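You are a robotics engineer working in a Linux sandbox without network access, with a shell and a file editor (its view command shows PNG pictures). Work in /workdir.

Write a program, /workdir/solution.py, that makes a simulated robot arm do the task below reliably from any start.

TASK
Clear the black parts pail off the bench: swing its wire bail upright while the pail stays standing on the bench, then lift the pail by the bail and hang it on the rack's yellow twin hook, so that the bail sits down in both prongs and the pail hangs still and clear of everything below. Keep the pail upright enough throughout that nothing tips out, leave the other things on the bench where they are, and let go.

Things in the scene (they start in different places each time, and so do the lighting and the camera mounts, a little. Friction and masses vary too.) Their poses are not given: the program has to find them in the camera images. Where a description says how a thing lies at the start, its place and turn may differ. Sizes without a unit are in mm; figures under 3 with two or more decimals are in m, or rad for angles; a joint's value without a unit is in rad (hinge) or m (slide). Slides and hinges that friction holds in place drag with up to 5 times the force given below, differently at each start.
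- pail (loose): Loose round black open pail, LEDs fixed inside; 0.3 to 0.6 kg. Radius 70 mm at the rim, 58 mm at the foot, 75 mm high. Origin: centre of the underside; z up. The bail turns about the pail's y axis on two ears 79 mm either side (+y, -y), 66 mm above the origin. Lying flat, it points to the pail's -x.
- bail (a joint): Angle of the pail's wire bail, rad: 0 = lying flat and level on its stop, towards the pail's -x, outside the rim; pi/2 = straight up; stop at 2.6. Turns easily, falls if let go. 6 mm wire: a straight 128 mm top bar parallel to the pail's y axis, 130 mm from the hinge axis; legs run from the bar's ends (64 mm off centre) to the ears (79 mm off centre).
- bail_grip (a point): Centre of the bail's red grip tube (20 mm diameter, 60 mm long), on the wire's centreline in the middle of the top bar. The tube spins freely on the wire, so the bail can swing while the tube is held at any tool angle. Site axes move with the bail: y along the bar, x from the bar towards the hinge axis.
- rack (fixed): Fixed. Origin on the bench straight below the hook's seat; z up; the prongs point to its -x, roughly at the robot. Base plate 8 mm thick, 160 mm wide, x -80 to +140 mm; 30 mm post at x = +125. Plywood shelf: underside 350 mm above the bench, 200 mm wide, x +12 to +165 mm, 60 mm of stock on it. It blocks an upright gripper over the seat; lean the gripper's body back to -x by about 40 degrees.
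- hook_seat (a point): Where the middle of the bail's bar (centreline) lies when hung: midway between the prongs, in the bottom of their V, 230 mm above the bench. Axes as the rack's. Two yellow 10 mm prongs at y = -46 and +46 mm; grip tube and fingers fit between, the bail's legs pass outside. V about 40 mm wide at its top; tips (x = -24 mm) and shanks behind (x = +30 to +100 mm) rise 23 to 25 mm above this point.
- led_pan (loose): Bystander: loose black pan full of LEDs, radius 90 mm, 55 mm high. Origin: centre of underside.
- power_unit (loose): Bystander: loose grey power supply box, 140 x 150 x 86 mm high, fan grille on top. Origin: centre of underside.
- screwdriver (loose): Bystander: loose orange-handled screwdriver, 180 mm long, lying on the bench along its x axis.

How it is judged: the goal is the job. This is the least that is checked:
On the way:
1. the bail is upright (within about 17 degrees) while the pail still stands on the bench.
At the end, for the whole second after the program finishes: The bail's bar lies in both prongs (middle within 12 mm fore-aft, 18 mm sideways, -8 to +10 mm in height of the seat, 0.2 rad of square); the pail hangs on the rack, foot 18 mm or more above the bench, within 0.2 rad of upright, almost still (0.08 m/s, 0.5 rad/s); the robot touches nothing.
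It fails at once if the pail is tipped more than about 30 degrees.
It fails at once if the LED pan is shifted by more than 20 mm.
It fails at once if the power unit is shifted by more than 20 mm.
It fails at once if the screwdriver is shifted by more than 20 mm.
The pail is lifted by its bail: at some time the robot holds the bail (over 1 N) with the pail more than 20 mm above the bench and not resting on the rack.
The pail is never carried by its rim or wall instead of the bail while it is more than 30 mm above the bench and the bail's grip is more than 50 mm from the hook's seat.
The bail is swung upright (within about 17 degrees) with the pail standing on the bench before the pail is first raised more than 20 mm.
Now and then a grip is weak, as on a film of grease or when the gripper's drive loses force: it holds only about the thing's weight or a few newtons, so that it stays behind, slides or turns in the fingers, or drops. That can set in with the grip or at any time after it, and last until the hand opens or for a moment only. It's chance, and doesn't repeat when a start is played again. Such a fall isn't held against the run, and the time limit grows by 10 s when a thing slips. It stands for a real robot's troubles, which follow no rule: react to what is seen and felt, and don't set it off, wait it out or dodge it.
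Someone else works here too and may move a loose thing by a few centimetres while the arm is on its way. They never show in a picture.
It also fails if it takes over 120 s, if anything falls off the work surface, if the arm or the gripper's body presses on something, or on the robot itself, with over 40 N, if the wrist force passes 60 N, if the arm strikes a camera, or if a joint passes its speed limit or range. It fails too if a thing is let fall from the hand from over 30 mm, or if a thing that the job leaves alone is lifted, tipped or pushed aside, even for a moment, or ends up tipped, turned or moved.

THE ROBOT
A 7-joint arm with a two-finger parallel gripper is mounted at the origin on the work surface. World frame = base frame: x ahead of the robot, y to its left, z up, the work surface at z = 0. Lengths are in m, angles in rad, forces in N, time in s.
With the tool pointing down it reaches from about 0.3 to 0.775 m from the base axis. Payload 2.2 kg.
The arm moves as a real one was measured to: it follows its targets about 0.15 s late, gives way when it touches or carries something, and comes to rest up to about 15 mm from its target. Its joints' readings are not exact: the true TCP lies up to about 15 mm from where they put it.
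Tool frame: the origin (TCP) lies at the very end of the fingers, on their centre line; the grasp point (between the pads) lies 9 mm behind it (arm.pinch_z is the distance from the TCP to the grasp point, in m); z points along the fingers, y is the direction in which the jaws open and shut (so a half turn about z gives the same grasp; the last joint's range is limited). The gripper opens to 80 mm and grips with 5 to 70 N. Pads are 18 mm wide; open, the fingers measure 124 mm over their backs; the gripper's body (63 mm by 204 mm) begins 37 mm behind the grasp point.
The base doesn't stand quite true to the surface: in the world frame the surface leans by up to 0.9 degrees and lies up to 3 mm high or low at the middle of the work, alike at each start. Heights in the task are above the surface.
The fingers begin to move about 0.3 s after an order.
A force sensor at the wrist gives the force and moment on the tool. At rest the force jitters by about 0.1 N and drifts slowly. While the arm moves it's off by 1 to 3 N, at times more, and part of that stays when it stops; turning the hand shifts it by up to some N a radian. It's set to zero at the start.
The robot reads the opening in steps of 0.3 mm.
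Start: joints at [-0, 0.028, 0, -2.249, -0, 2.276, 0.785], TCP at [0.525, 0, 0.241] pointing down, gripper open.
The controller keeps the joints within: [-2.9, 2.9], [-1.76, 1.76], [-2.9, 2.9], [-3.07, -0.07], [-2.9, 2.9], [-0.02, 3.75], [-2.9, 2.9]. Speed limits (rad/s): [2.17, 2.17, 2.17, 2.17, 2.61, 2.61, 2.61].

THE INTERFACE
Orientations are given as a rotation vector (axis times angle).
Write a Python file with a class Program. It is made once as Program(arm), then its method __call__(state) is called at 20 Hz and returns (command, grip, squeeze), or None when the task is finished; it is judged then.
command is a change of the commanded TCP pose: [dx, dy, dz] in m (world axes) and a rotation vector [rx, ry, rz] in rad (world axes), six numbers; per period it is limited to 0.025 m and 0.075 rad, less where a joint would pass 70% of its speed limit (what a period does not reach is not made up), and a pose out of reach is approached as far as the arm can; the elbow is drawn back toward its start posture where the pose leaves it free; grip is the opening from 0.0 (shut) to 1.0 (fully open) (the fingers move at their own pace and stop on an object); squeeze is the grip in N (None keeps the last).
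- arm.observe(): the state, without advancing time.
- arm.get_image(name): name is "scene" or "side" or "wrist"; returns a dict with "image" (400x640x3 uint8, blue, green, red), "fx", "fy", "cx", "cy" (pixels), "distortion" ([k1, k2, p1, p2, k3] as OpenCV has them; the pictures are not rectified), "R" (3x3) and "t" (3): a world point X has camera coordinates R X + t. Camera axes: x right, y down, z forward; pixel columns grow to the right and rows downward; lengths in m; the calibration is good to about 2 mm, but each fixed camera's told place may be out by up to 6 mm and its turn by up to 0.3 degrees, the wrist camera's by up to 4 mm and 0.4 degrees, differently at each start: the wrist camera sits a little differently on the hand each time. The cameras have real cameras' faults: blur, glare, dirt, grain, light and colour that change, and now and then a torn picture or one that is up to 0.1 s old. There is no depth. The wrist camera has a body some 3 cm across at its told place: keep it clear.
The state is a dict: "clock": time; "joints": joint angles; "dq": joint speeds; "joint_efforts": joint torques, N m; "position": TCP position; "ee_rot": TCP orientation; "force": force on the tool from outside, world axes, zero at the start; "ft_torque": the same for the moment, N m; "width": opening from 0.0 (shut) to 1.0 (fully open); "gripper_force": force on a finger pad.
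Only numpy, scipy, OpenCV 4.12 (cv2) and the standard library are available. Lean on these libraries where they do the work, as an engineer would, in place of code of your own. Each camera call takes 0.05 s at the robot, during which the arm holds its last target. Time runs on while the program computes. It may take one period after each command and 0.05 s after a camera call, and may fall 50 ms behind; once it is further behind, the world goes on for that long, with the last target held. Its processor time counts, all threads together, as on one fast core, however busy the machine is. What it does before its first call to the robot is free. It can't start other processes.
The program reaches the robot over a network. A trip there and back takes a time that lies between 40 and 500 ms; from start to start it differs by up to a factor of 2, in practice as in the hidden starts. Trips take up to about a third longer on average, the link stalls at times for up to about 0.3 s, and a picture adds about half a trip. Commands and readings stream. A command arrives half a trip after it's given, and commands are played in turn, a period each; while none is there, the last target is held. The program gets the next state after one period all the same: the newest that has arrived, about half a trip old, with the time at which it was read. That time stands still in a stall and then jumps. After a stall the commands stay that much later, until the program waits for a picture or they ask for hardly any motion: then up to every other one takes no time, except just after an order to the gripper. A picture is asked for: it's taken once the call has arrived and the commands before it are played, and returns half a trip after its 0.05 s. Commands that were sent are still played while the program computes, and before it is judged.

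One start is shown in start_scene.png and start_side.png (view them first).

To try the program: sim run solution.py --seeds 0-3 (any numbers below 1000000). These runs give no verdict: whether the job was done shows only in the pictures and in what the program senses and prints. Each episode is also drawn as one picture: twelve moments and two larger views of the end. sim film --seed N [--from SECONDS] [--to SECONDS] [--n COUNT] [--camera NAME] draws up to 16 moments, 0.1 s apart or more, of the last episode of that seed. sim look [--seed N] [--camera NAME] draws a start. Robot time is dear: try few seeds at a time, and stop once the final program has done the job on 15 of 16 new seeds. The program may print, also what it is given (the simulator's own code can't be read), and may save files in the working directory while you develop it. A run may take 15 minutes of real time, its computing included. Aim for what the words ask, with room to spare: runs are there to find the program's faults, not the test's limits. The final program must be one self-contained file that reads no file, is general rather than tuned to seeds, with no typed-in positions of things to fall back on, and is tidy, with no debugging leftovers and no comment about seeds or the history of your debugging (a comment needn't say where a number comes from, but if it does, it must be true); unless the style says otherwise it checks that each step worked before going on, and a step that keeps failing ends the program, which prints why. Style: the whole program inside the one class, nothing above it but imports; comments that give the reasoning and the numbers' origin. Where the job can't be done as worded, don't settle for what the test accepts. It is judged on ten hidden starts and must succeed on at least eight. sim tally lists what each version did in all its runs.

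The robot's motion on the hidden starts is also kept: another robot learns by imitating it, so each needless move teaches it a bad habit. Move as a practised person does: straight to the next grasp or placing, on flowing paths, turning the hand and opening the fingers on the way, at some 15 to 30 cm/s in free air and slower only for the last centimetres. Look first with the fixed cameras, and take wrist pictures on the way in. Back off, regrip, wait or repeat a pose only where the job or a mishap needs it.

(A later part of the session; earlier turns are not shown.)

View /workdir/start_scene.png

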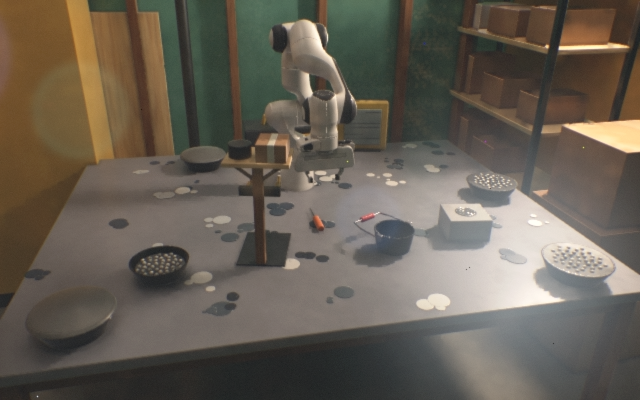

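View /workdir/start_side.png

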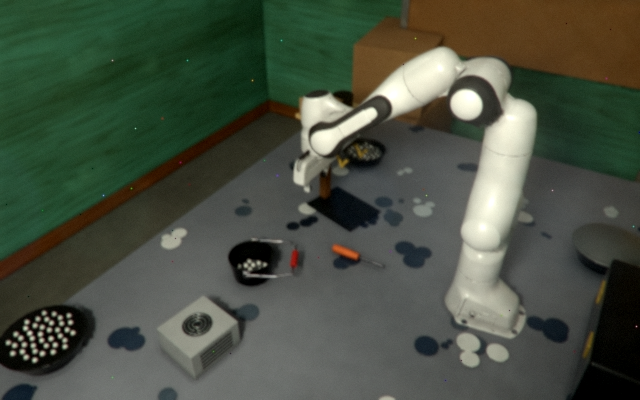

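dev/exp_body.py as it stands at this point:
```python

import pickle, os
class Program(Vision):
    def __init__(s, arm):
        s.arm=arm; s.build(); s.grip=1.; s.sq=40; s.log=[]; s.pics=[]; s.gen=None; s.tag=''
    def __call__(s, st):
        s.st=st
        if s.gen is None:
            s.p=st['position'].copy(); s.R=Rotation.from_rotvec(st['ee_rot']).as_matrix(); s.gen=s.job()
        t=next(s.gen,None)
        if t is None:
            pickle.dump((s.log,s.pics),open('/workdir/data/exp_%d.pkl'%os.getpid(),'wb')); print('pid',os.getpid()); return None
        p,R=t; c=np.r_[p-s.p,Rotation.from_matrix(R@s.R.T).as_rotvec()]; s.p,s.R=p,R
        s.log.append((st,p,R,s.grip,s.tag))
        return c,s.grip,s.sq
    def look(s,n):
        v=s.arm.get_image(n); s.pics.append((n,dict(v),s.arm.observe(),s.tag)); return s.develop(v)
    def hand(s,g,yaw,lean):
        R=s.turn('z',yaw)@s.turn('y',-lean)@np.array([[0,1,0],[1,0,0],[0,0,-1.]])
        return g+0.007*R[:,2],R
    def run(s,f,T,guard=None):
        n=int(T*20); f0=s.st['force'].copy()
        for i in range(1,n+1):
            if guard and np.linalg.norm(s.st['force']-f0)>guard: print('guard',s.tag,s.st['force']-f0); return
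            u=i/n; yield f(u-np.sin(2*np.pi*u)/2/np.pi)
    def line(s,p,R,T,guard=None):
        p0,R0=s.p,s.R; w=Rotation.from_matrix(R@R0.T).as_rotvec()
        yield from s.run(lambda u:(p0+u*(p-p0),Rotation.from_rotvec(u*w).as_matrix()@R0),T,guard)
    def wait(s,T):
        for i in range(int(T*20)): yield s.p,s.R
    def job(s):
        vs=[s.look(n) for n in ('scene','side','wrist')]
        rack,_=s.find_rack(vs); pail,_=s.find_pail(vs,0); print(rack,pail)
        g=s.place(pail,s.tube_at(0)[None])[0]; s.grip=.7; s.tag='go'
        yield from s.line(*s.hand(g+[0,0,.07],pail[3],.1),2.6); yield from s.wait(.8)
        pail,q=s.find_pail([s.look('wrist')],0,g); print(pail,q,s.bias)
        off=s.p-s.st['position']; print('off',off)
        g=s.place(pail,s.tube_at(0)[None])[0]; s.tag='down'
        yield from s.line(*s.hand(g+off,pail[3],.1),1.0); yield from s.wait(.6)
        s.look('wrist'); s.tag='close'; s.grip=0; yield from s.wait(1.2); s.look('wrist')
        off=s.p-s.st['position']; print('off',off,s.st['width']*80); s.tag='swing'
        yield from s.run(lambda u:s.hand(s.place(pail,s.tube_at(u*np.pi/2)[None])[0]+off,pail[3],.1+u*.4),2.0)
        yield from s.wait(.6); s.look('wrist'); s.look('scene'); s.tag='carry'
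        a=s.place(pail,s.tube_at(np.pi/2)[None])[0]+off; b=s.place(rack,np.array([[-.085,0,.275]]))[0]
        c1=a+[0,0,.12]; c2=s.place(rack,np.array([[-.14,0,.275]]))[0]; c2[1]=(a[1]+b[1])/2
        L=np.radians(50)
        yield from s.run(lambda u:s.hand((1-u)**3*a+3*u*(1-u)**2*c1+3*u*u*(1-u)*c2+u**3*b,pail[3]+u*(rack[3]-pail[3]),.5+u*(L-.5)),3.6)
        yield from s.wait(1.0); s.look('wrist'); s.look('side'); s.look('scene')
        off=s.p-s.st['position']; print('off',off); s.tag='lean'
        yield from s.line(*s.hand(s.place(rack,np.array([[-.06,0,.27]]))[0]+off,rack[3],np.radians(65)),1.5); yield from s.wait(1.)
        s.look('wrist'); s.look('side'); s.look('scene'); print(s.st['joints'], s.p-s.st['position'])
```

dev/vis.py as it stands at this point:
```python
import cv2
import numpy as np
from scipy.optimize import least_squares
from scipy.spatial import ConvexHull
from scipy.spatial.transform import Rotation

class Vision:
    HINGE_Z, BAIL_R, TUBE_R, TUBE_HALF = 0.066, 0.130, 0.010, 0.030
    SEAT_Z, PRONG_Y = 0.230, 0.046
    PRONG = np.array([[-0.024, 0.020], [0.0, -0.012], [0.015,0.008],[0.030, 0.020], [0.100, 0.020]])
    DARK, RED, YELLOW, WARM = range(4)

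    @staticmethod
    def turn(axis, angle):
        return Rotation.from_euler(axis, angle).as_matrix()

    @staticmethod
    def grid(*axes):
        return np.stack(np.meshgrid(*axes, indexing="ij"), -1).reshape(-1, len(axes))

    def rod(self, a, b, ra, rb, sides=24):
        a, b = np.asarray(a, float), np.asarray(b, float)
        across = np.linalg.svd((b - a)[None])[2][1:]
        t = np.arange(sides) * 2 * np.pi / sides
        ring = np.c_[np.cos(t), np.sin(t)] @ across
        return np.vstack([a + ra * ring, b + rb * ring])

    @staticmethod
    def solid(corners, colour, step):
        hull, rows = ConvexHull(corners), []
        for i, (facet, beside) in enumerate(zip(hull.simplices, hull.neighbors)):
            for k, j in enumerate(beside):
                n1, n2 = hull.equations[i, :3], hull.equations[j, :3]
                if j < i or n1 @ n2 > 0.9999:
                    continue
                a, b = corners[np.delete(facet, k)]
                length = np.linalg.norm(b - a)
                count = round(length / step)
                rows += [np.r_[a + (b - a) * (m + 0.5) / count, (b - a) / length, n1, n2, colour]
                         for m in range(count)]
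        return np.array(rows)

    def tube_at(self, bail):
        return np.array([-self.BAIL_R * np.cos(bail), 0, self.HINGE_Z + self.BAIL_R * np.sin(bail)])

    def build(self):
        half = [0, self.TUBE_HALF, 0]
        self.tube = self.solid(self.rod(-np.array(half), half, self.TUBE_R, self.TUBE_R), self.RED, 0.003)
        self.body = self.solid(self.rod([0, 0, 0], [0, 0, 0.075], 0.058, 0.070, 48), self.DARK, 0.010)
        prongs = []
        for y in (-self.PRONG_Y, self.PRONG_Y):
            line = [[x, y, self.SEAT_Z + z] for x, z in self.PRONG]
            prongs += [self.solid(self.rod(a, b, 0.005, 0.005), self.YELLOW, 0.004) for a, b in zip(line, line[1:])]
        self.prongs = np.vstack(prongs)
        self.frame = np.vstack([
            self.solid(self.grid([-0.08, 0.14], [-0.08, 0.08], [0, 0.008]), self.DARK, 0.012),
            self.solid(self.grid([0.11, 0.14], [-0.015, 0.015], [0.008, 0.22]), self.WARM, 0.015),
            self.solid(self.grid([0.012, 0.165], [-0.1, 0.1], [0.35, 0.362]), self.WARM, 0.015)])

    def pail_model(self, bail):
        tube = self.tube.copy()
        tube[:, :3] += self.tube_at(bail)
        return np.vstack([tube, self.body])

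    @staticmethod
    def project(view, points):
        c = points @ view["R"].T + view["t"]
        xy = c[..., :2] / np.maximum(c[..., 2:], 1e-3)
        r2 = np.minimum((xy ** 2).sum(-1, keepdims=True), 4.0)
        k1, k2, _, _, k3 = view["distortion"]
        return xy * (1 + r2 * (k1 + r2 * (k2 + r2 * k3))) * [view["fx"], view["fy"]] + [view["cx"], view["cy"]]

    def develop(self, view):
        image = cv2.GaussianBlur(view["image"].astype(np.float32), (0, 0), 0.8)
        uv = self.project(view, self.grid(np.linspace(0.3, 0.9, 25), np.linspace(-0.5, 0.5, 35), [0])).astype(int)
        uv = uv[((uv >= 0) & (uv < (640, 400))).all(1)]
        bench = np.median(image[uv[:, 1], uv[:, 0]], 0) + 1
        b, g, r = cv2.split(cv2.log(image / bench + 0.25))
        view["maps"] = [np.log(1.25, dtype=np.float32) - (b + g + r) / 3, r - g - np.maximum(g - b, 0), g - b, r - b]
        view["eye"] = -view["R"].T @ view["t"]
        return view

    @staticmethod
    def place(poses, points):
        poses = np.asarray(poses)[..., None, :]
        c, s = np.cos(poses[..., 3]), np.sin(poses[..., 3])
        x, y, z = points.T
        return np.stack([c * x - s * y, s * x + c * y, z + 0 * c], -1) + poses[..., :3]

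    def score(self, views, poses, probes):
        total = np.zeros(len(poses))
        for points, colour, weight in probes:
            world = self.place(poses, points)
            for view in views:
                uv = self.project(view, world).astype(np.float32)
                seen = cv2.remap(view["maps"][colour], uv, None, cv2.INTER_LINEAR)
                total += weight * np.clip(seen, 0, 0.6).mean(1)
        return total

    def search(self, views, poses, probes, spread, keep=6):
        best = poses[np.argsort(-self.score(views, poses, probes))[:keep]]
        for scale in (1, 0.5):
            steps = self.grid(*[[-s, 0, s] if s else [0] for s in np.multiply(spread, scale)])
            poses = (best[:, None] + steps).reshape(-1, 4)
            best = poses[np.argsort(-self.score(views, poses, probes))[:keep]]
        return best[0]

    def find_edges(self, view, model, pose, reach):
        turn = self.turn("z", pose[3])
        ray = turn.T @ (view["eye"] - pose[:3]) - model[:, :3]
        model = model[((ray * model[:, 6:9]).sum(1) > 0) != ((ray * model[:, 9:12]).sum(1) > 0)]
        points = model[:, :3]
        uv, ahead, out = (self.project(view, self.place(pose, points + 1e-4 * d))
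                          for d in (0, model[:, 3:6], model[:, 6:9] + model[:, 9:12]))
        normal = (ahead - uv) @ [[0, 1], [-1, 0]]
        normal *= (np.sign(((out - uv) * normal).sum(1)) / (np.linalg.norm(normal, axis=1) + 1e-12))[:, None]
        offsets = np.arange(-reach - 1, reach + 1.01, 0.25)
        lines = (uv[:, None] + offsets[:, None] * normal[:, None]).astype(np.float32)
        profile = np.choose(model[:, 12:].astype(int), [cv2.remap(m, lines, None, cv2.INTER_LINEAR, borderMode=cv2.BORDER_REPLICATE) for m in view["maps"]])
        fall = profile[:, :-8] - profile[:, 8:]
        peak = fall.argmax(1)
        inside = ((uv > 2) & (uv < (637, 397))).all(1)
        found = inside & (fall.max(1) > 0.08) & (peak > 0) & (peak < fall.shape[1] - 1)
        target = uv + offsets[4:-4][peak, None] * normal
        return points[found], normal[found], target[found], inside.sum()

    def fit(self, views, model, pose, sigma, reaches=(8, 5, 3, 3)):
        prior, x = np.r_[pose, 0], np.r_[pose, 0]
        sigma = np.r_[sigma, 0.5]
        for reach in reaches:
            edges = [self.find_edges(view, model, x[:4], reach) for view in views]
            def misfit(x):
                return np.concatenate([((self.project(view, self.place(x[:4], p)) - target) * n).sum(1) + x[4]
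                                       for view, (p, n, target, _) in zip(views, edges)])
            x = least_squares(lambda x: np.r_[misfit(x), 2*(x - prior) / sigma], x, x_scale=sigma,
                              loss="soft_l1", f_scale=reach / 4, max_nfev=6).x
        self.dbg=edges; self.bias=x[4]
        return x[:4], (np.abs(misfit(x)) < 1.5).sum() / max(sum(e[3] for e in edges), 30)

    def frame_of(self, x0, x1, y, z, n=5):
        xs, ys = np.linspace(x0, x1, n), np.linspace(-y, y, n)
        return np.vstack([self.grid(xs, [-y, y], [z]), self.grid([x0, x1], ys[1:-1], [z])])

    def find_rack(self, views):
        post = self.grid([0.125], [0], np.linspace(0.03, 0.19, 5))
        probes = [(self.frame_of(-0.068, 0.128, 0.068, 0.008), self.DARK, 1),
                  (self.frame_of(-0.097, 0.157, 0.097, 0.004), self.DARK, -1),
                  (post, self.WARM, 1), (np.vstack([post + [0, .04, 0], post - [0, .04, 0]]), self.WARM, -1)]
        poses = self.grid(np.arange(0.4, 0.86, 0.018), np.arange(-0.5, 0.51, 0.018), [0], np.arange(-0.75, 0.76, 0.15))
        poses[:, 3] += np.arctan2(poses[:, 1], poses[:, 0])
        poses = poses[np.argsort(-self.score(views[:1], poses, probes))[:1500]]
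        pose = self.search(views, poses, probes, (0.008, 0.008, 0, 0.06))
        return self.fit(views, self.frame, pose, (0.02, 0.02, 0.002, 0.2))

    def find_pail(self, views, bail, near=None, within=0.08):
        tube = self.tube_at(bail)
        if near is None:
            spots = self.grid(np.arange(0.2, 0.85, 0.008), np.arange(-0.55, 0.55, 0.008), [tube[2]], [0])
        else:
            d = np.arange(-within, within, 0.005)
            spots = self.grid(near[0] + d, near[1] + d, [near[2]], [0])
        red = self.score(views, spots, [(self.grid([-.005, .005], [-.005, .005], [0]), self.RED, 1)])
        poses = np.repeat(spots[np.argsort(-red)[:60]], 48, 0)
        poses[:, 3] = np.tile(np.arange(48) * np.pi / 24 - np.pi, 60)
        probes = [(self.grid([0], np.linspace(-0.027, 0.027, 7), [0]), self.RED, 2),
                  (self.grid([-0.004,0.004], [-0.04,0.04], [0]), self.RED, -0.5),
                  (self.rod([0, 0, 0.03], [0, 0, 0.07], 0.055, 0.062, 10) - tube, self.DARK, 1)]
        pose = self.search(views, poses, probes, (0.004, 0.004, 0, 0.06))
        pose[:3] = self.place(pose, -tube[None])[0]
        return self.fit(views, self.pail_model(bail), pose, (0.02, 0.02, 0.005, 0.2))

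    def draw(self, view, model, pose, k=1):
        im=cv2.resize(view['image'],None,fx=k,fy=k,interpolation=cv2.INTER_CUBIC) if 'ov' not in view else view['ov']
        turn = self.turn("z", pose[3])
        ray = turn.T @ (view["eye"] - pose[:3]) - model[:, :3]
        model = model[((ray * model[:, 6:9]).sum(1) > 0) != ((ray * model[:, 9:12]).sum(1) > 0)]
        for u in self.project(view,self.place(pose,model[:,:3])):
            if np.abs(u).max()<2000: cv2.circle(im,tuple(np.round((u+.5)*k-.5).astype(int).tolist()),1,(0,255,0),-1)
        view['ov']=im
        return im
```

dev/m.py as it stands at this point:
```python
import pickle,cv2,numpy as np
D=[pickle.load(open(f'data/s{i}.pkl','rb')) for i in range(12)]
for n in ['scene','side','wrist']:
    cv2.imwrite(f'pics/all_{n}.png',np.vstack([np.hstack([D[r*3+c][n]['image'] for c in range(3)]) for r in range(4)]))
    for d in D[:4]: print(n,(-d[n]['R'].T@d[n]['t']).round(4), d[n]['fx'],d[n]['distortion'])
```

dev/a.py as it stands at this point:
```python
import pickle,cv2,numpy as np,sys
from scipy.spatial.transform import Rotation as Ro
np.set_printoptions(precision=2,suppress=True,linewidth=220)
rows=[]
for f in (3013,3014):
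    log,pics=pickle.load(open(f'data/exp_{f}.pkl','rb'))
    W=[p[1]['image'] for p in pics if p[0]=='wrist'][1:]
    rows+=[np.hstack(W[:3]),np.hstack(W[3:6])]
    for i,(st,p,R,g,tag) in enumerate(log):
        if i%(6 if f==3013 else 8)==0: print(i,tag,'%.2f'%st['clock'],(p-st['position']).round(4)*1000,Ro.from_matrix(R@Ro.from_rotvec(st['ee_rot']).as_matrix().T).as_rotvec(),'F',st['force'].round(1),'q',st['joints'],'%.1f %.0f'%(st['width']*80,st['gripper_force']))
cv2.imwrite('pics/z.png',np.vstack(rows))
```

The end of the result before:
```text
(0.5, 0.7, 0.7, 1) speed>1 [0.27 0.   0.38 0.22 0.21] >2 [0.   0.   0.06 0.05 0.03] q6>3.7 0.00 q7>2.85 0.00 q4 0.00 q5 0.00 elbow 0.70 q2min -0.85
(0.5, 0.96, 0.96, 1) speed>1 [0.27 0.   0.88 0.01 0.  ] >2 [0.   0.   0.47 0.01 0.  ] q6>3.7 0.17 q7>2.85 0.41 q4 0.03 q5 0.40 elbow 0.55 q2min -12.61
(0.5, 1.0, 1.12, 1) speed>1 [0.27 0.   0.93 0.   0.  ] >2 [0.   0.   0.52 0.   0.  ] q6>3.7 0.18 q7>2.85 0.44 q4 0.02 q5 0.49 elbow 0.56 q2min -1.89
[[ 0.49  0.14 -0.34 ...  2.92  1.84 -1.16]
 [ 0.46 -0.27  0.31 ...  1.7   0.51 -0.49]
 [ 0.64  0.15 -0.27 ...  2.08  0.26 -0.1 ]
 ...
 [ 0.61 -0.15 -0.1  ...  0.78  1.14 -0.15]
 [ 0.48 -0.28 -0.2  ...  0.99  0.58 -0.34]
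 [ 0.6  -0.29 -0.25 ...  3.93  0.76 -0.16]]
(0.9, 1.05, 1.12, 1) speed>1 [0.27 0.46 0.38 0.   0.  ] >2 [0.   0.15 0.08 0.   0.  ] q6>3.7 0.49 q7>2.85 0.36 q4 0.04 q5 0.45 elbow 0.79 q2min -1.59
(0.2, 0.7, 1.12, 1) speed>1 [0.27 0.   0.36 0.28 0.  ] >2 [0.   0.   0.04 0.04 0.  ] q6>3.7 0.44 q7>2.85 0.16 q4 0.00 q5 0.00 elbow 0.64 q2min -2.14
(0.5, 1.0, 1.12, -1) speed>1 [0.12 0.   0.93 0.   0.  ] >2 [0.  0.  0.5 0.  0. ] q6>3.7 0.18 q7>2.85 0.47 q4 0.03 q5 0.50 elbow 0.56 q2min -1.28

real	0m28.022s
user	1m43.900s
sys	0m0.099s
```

```bash
cd /workdir; sed -i 's/PRONG = np.array.*/PRONG = np.array([[-0.024, 0.019], [-0.0115,0.005],[0.0, -0.016], [0.0115,0.005],[0.030, 0.019], [0.100, 0.019]])/' dev/vis.py
python3 - <<'E'
s=open('dev/exp_body.py').read()
s=s[:s.index("    def job")]+'''    def job(s):
        vs=[s.look(n) for n in ('scene','side','wrist')]
        rack,_=s.find_rack(vs); print(rack); s.grip=0.25; s.tag='go'
        P=lambda x,z:s.place(rack,np.array([[x,0,.23+z]]))[0]
        yield from s.line(*s.hand(np.array([.48,.1,.25]),rack[3]-.5,.3),2.2)
        yield from s.line(*s.hand(P(-.11,.02),rack[3],.7),2.5); yield from s.wait(.6)
        rack,q=s.fit([s.look('wrist')],np.vstack([s.prongs,s.frame]),rack,(.02,.02,.01,.1),(14,10,6,4,3)); print(rack,q)
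        off=s.p-s.st['position']
        for lean in (40,48,56):
            L=np.radians(lean)
            for z in (.036,.018,0):
                s.tag='move'
                yield from s.line(*s.hand(P(-.05,z)+off,rack[3],L),1.2); yield from s.wait(.5)
                if z>.03: s.look('wrist')
                s.tag='probe %d %.3f'%(lean,z)
                p0=s.p; d=P(.025,z)-P(-.05,z); f0=s.st['force'].copy()
                for i in range(50):
                    if np.linalg.norm(s.st['force']-f0)>4: break
                    yield p0+d*(i+1)/50,s.R
                yield from s.wait(.6)
                R=Rotation.from_rotvec(s.st['ee_rot']).as_matrix(); T=s.turn('z',-rack[3])
                print(s.tag,'grasp pt',(T@(s.st['position']-.009*R[:,2]-P(0,0))*1000).round(1),'lean %.1f'%np.degrees(np.arccos(-R[2,2])),'F',(T@(s.st['force']-f0)).round(1))
                if z==0 and lean==40: s.look('wrist'); s.look('side'); s.look('scene')
                s.tag='back'; yield from s.line(p0,s.R,.8)
'''
open('dev/exp2.py','w').write(open('dev/vis.py').read()+s)
E
sim run dev/exp2.py --seeds 1
```

```text
seed 1: ran (55.8 s, 0.12 s of it while the program computed)
  peaks (forces smoothed over 0.04 s; joint_speed as a share of its limit): {'wrist_N': 26.18, 'joint_speed': 0.29}
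  printed:
    [ 0.61910003  0.32969628 -0.00194427 -0.07178591]
    [ 0.61986992  0.32653204  0.00820678 -0.09312323] 0.254416961130742
    probe 40 0.036 grasp pt [-38.1  -0.5  38.6] lean 39.6 F [-20.6  -4.6   2.2]
    probe 40 0.018 grasp pt [-26.6   1.2  11.5] lean 38.9 F [-12.9  -1.1  -5. ]
    probe 40 0.000 grasp pt [-10.    1.   -4.6] lean 39.2 F [-7.5 -0.5 -4.4]
    probe 48 0.036 grasp pt [-24.6   2.1  37.9] lean 47.7 F [-24.5  -7.4   4.6]
    probe 48 0.018 grasp pt [-23.2   1.1  20.3] lean 47.8 F [-20.7  -4.4   2.4]
    probe 48 0.000 grasp pt [10.6  0.9 -7.2] lean 47.3 F [-7.6 -0.6 -6.2]
    probe 56 0.036 grasp pt [-10.   -0.3  38.2] lean 56.2 F [-22.8  -6.4   2.5]
    probe 56 0.018 grasp pt [-8.4 -0.3 19.9] lean 56.4 F [-18.6  -4.4   0.5]
    probe 56 0.000 grasp pt [20.9  0.5 -0.6] lean 56.4 F [-1.8 -0.1 -1.8]
    pid 5530
seed 1 drawn, picture: /workdir/pics/film_15_1.png
1 run
```

```bash
cd /workdir; cat > dev/b.py <<'E'
import pickle,cv2,numpy as np
from vis import *
V=Vision();V.build()
log,pics=pickle.load(open('data/exp_5530.pkl','rb'))
r=np.array([ 0.61986992,0.32653204,0.00820678,-0.09312323])
W=[V.develop(p[1]) for p in pics[3:]]
print([p[0] for p in pics[3:]])
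ims=[V.draw(v,np.vstack([V.prongs,V.frame]),r,2) for v in (W[0],W[2])]
s=cv2.resize(W[3]['image'][110:270,150:406],None,fx=5,fy=5,interpolation=cv2.INTER_CUBIC)
cv2.imwrite('pics/z.png',np.vstack([np.hstack([ims[0][:,320:],ims[1][:,320:]]),np.hstack([s,cv2.resize(W[4]['image'][90:250,380:508],None,fx=5,fy=5,interpolation=cv2.INTER_CUBIC)])]))
E
python3 dev/b.py
```

View /workdir/pics/z.png

```text
['wrist', 'wrist', 'wrist', 'side', 'scene', 'wrist', 'wrist']
```

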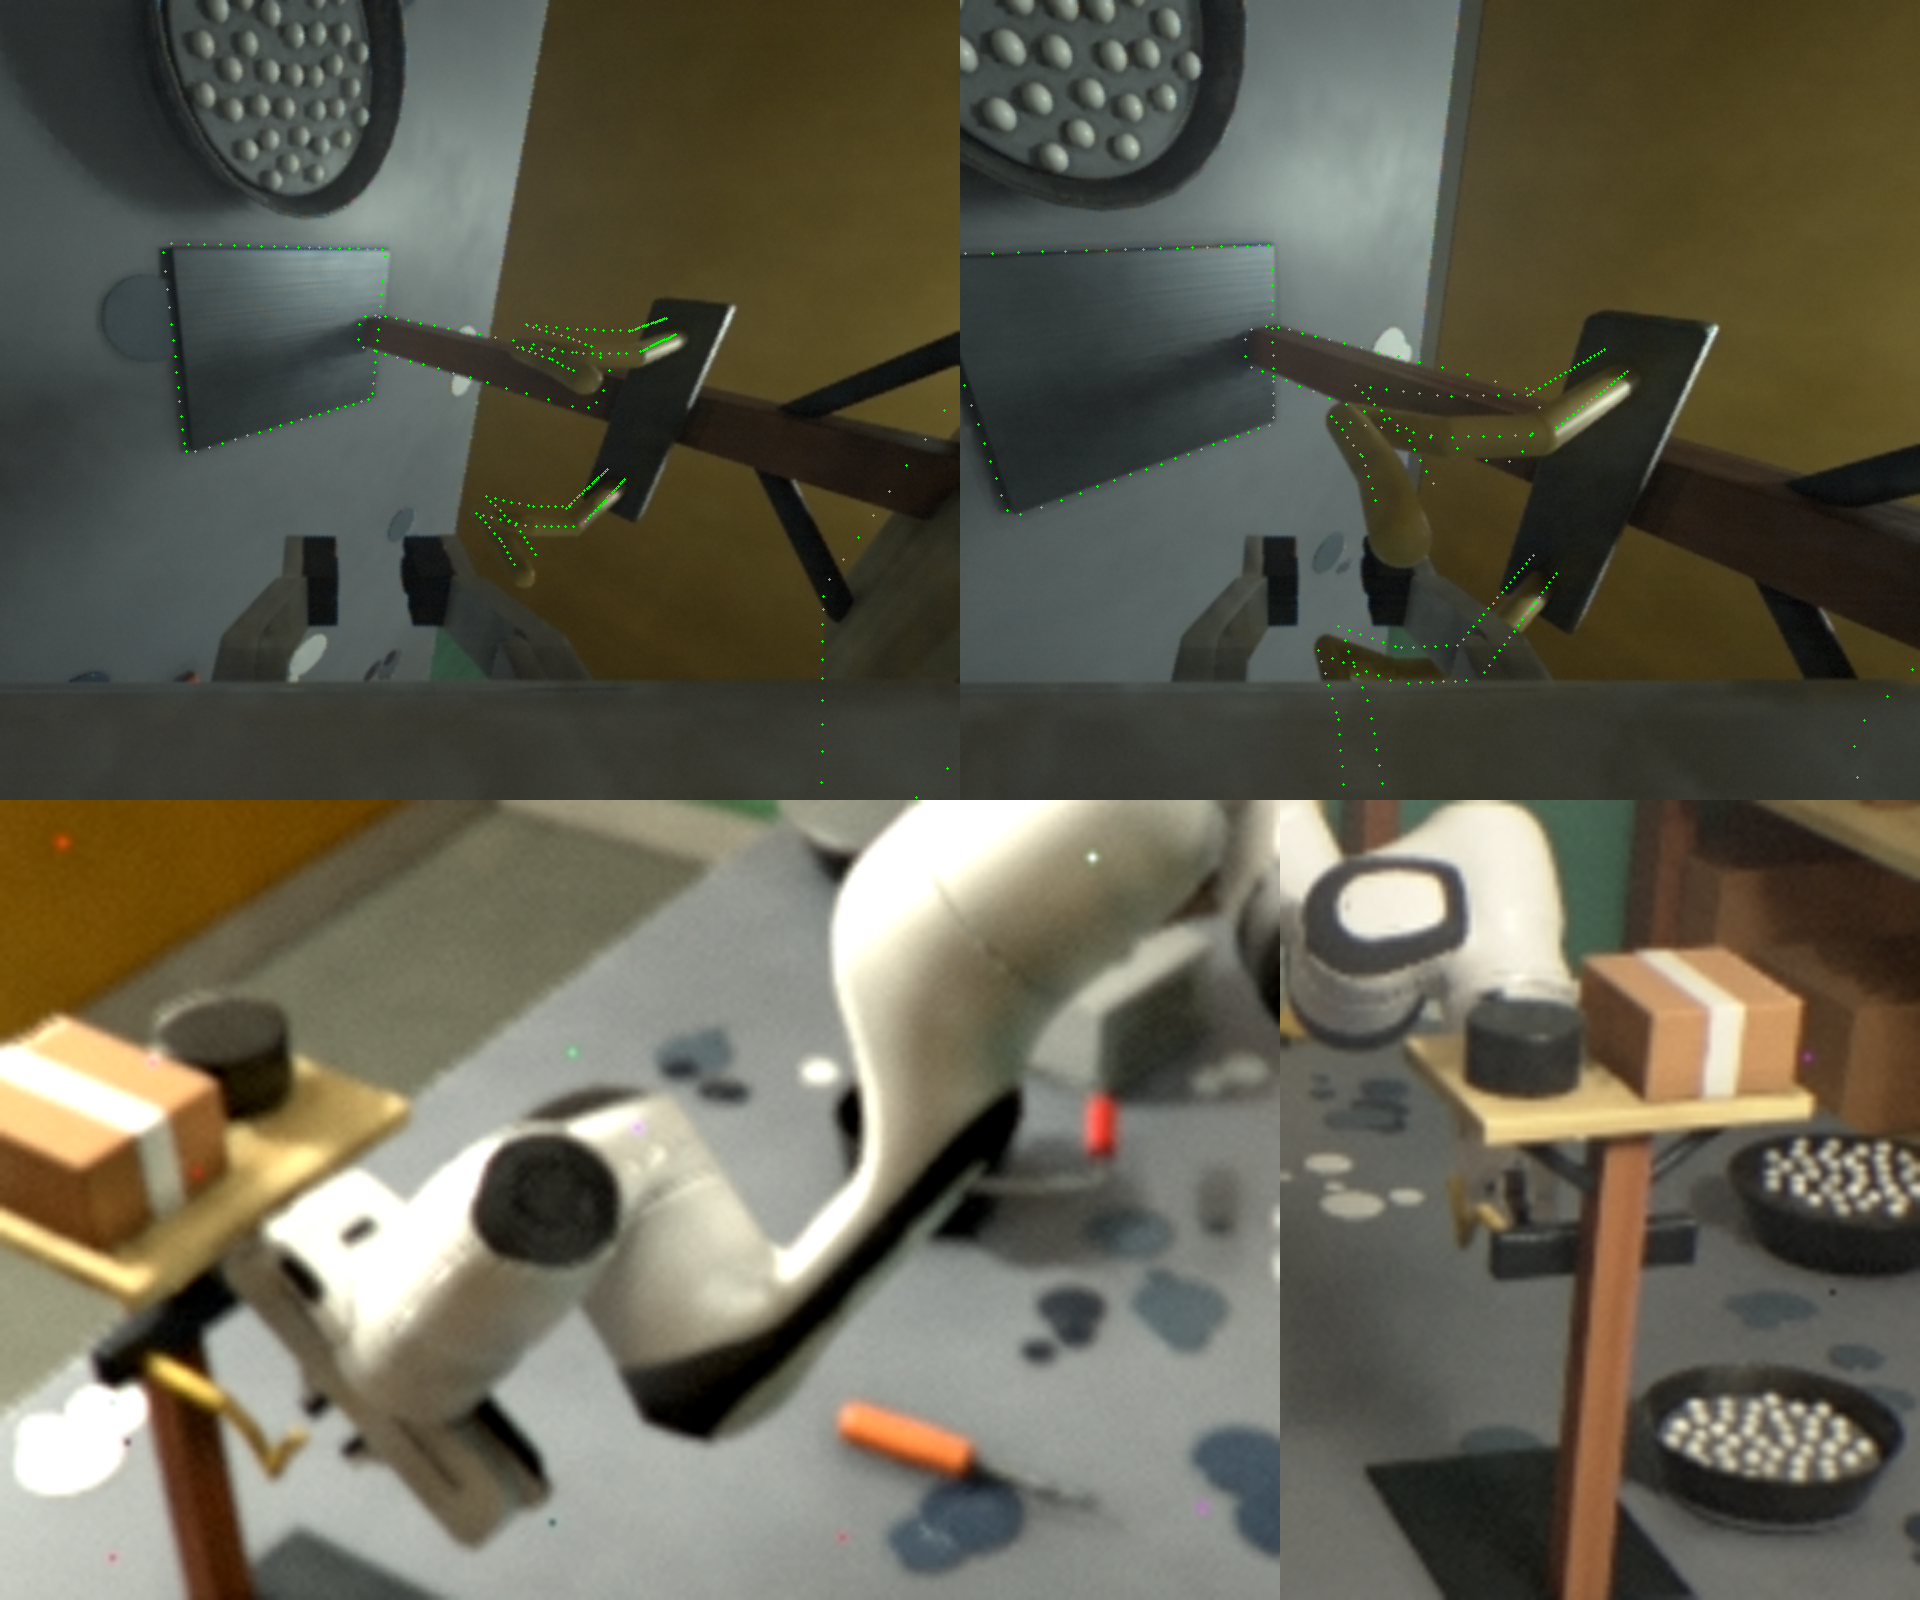

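```bash
cd /workdir; python3 - <<'E'
s=open('dev/vis.py').read()
s=s.replace("DARK, RED, YELLOW, WARM = range(4)","DARK, RED, YELLOW, WARM, ANY = range(5)")
a=s.index("        profile = np.choose");b=s.index("        target = uv +")
s=s[:a]+'''        profiles = np.array([cv2.remap(m, lines, None, cv2.INTER_LINEAR, borderMode=cv2.BORDER_REPLICATE) for m in view["maps"]])
        falls = profiles[..., :-8] - profiles[..., 8:]
        fall = np.choose(model[:, 12:].astype(int), [*falls, np.linalg.norm(falls[:3], axis=0)])
        crest = (fall > 0.06) & (fall >= np.roll(fall, 1, 1)) & (fall >= np.roll(fall, -1, 1))
        crest[:, [0, -1]] = False
        peak = (crest * np.sqrt(np.abs(fall)) * np.exp(-(offsets[4:-4] / reach) ** 2)).argmax(1)
        inside = ((uv > 2) & (uv < (637, 397))).all(1)
        if "hidden" in view:
            inside[inside] = view["hidden"][tuple(uv[inside, ::-1].round().astype(int).T)] == 0
        found = inside & crest.any(1)
'''+s[b:]
open('dev/vis.py','w').write(s)
E
cat > dev/shape2.py <<'E'
import pickle,cv2,numpy as np
from vis import *
np.set_printoptions(precision=4,suppress=True,linewidth=200)
V=Vision();V.build();items=[]
for i,r in ((3,[0.5959,0.1391,0.0033,-0.26]),(9,[0.5347,0.1426,0.0049,0.27]),(11,[0.4395,0.2611,-0.0032,-0.2543])):
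    v=V.develop(pickle.load(open(f'data/s{i}.pkl','rb'))['wrist']);v['hidden']=np.zeros((400,640),np.uint8);v['hidden'][335:]=1;items.append([v,np.r_[r,0,0]])
for f,r,k in ((3013,[.600,.138,0,-.25],2),(3014,[.552,-.216,-.008,.225],2),(5530,[.622,.322,0.002,-.09],5)):
    pics=[p for p in pickle.load(open(f'data/exp_{f}.pkl','rb'))[1] if p[0]=='wrist']
    for p in pics[-k:]:
        v=V.develop(p[1]);h=v['hidden']=np.zeros((400,640),np.uint8);h[335:]=1;h[262:,265:440]=1
        if k==2: h[165:,345:370]=1;h[225:,328:380]=1;h[:,:300]=1
        items.append([v,np.r_[r,0,0]])
# tip x,z | kink x,z | vertex z | kink2 x,z | shank z | plate x0,x1,y,z0,z1 | shelf top | strut x,y0,z0,x1,y1
sh=np.array([-.024,.019,-.0115,.005,-.016,.0115,.005,.019, .100,.110,.075,.230,.270, .362, .125,.015,.29,.125,.08])
def parts(s):
    P=[]
    for y in (-1,1):
        L=np.array([[s[0],0,s[1]],[s[2],0,s[3]],[0,0,s[4]],[s[5],0,s[6]],[.03,0,s[7]],[.1,0,s[7]]])+[0,.046*y,.23]
        P+=[('rod',a,b,.005) for a,b in zip(L,L[1:])]
    for y in (-1,1):P+=[('rod',np.array([s[14],y*s[15],s[16]]),np.array([s[17],y*s[18],.35]),.005)]
    B=lambda a,b:('box',np.array(a),np.array(b),0)
    return P+[B([s[8],-s[10],s[11]],[s[9],s[10],s[12]]),B([.012,-.1,.35],[.165,.1,s[13]]),B([-.08,-.08,0],[.14,.08,.008]),B([.11,-.015,.008],[.14,.015,.35])]
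def model(p): return V.solid(V.rod(p[1],p[2],p[3],p[3]),V.ANY,.004) if p[0]=='rod' else V.solid(V.grid(*zip(p[1],p[2])),V.ANY,.005)
def local(v,x):
    R=Rotation.from_euler('xyz',[x[4],x[5],0]).as_matrix();c=np.r_[x[:2],.23];w=dict(v)
    w['R']=v['R']@R;w['t']=v['t']+v['R']@(c-R@c);w['eye']=-w['R'].T@w['t'];w.pop('ov',0);return w
x0=np.concatenate([it[1] for it in items]);X=np.r_[sh,x0];N=len(sh)
for reach in (14,12,10,8,8,6,6,4,4,3,3,2):
    E=[];P=parts(X[:N]);Ms=[model(p) for p in P]
    for k,(v,_) in enumerate(items):
        x=X[N+6*k:N+6+6*k];w=local(v,x)
        for j,(kind,a,b,_) in enumerate(P):
            if reach>8 and kind=='rod' and k>2: continue
            try:p,n,t,_=V.find_edges(w,Ms[j],x[:4],reach)
            except cv2.error: continue
            s=(p-a)/(b-a) if kind=='box' else ((p-a)@(b-a)/np.sum((b-a)**2))[:,None]
            E.append((k,j,s,p-a-s*(b-a),n,t))
    def res(X):
        P=parts(X[:N]);o=[];W=[local(v,X[N+6*k:N+6+6*k]) for k,(v,_) in enumerate(items)]
        for k,j,s,d,n,t in E:
            o.append(((V.project(W[k],V.place(X[N+6*k:N+4+6*k],P[j][1]+s*(P[j][2]-P[j][1])+d))-t)*n).sum(1))
        r=np.concatenate(o);c=reach/3
        return np.r_[np.sign(r)*c*np.sqrt(np.log1p((r/c)**2)),(X[N:]-x0)/np.tile([.01,.01,.01,.05,.004,.004],len(items)),(X[:N]-sh)/.002]
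    X=least_squares(res,X,x_scale=.01,max_nfev=6).x
print(X[:N]);print(X[N:].reshape(-1,6))
M=np.vstack([model(p) for p in parts(X[:N])]);ims=[]
for k,(v,_) in enumerate(items):
    x=X[N+6*k:N+6+6*k];im=V.draw(local(v,x),M,x[:4],2)
    ims.append(im[100:,:640] if k<3 else im[100:,560:1200])
cv2.imwrite('pics/z.png',np.vstack([np.hstack([ims[1],ims[3],ims[6]]),np.hstack([ims[7],ims[9],ims[11]])]))
E
OMP_NUM_THREADS=1 python3 dev/shape2.py
```

View /workdir/pics/z.png

```text
[-0.0253  0.0179 -0.0135  0.0045 -0.0174  0.0093  0.0052  0.0193  0.0932  0.1064  0.0645  0.235   0.2631  0.3525  0.1236  0.0099  0.2967  0.1241  0.0804]
[[ 0.5956  0.1393  0.0036 -0.2656  0.0074 -0.0048]
 [ 0.5343  0.1426  0.0048  0.283  -0.0047 -0.0056]
 [ 0.4401  0.2585 -0.0021 -0.2244 -0.0104 -0.0093]
 [ 0.5938  0.1438  0.0036 -0.26    0.0171 -0.0083]
 [ 0.5923  0.1436  0.0028 -0.2484  0.0185 -0.0074]
 [ 0.5399 -0.2141 -0.0048  0.2089  0.0165  0.0176]
 [ 0.5513 -0.2163 -0.008   0.2341  0.0253  0.001 ]
 [ 0.6213  0.3204  0.0094 -0.0818  0.0138 -0.0235]
 [ 0.6202  0.322   0.0095 -0.0871  0.0173 -0.0189]
 [ 0.6187  0.3234  0.0097 -0.0877  0.016  -0.0164]
 [ 0.6201  0.3225  0.009  -0.085   0.0222 -0.0169]
 [ 0.6209  0.3227  0.0095 -0.0814  0.0257 -0.0203]]
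```

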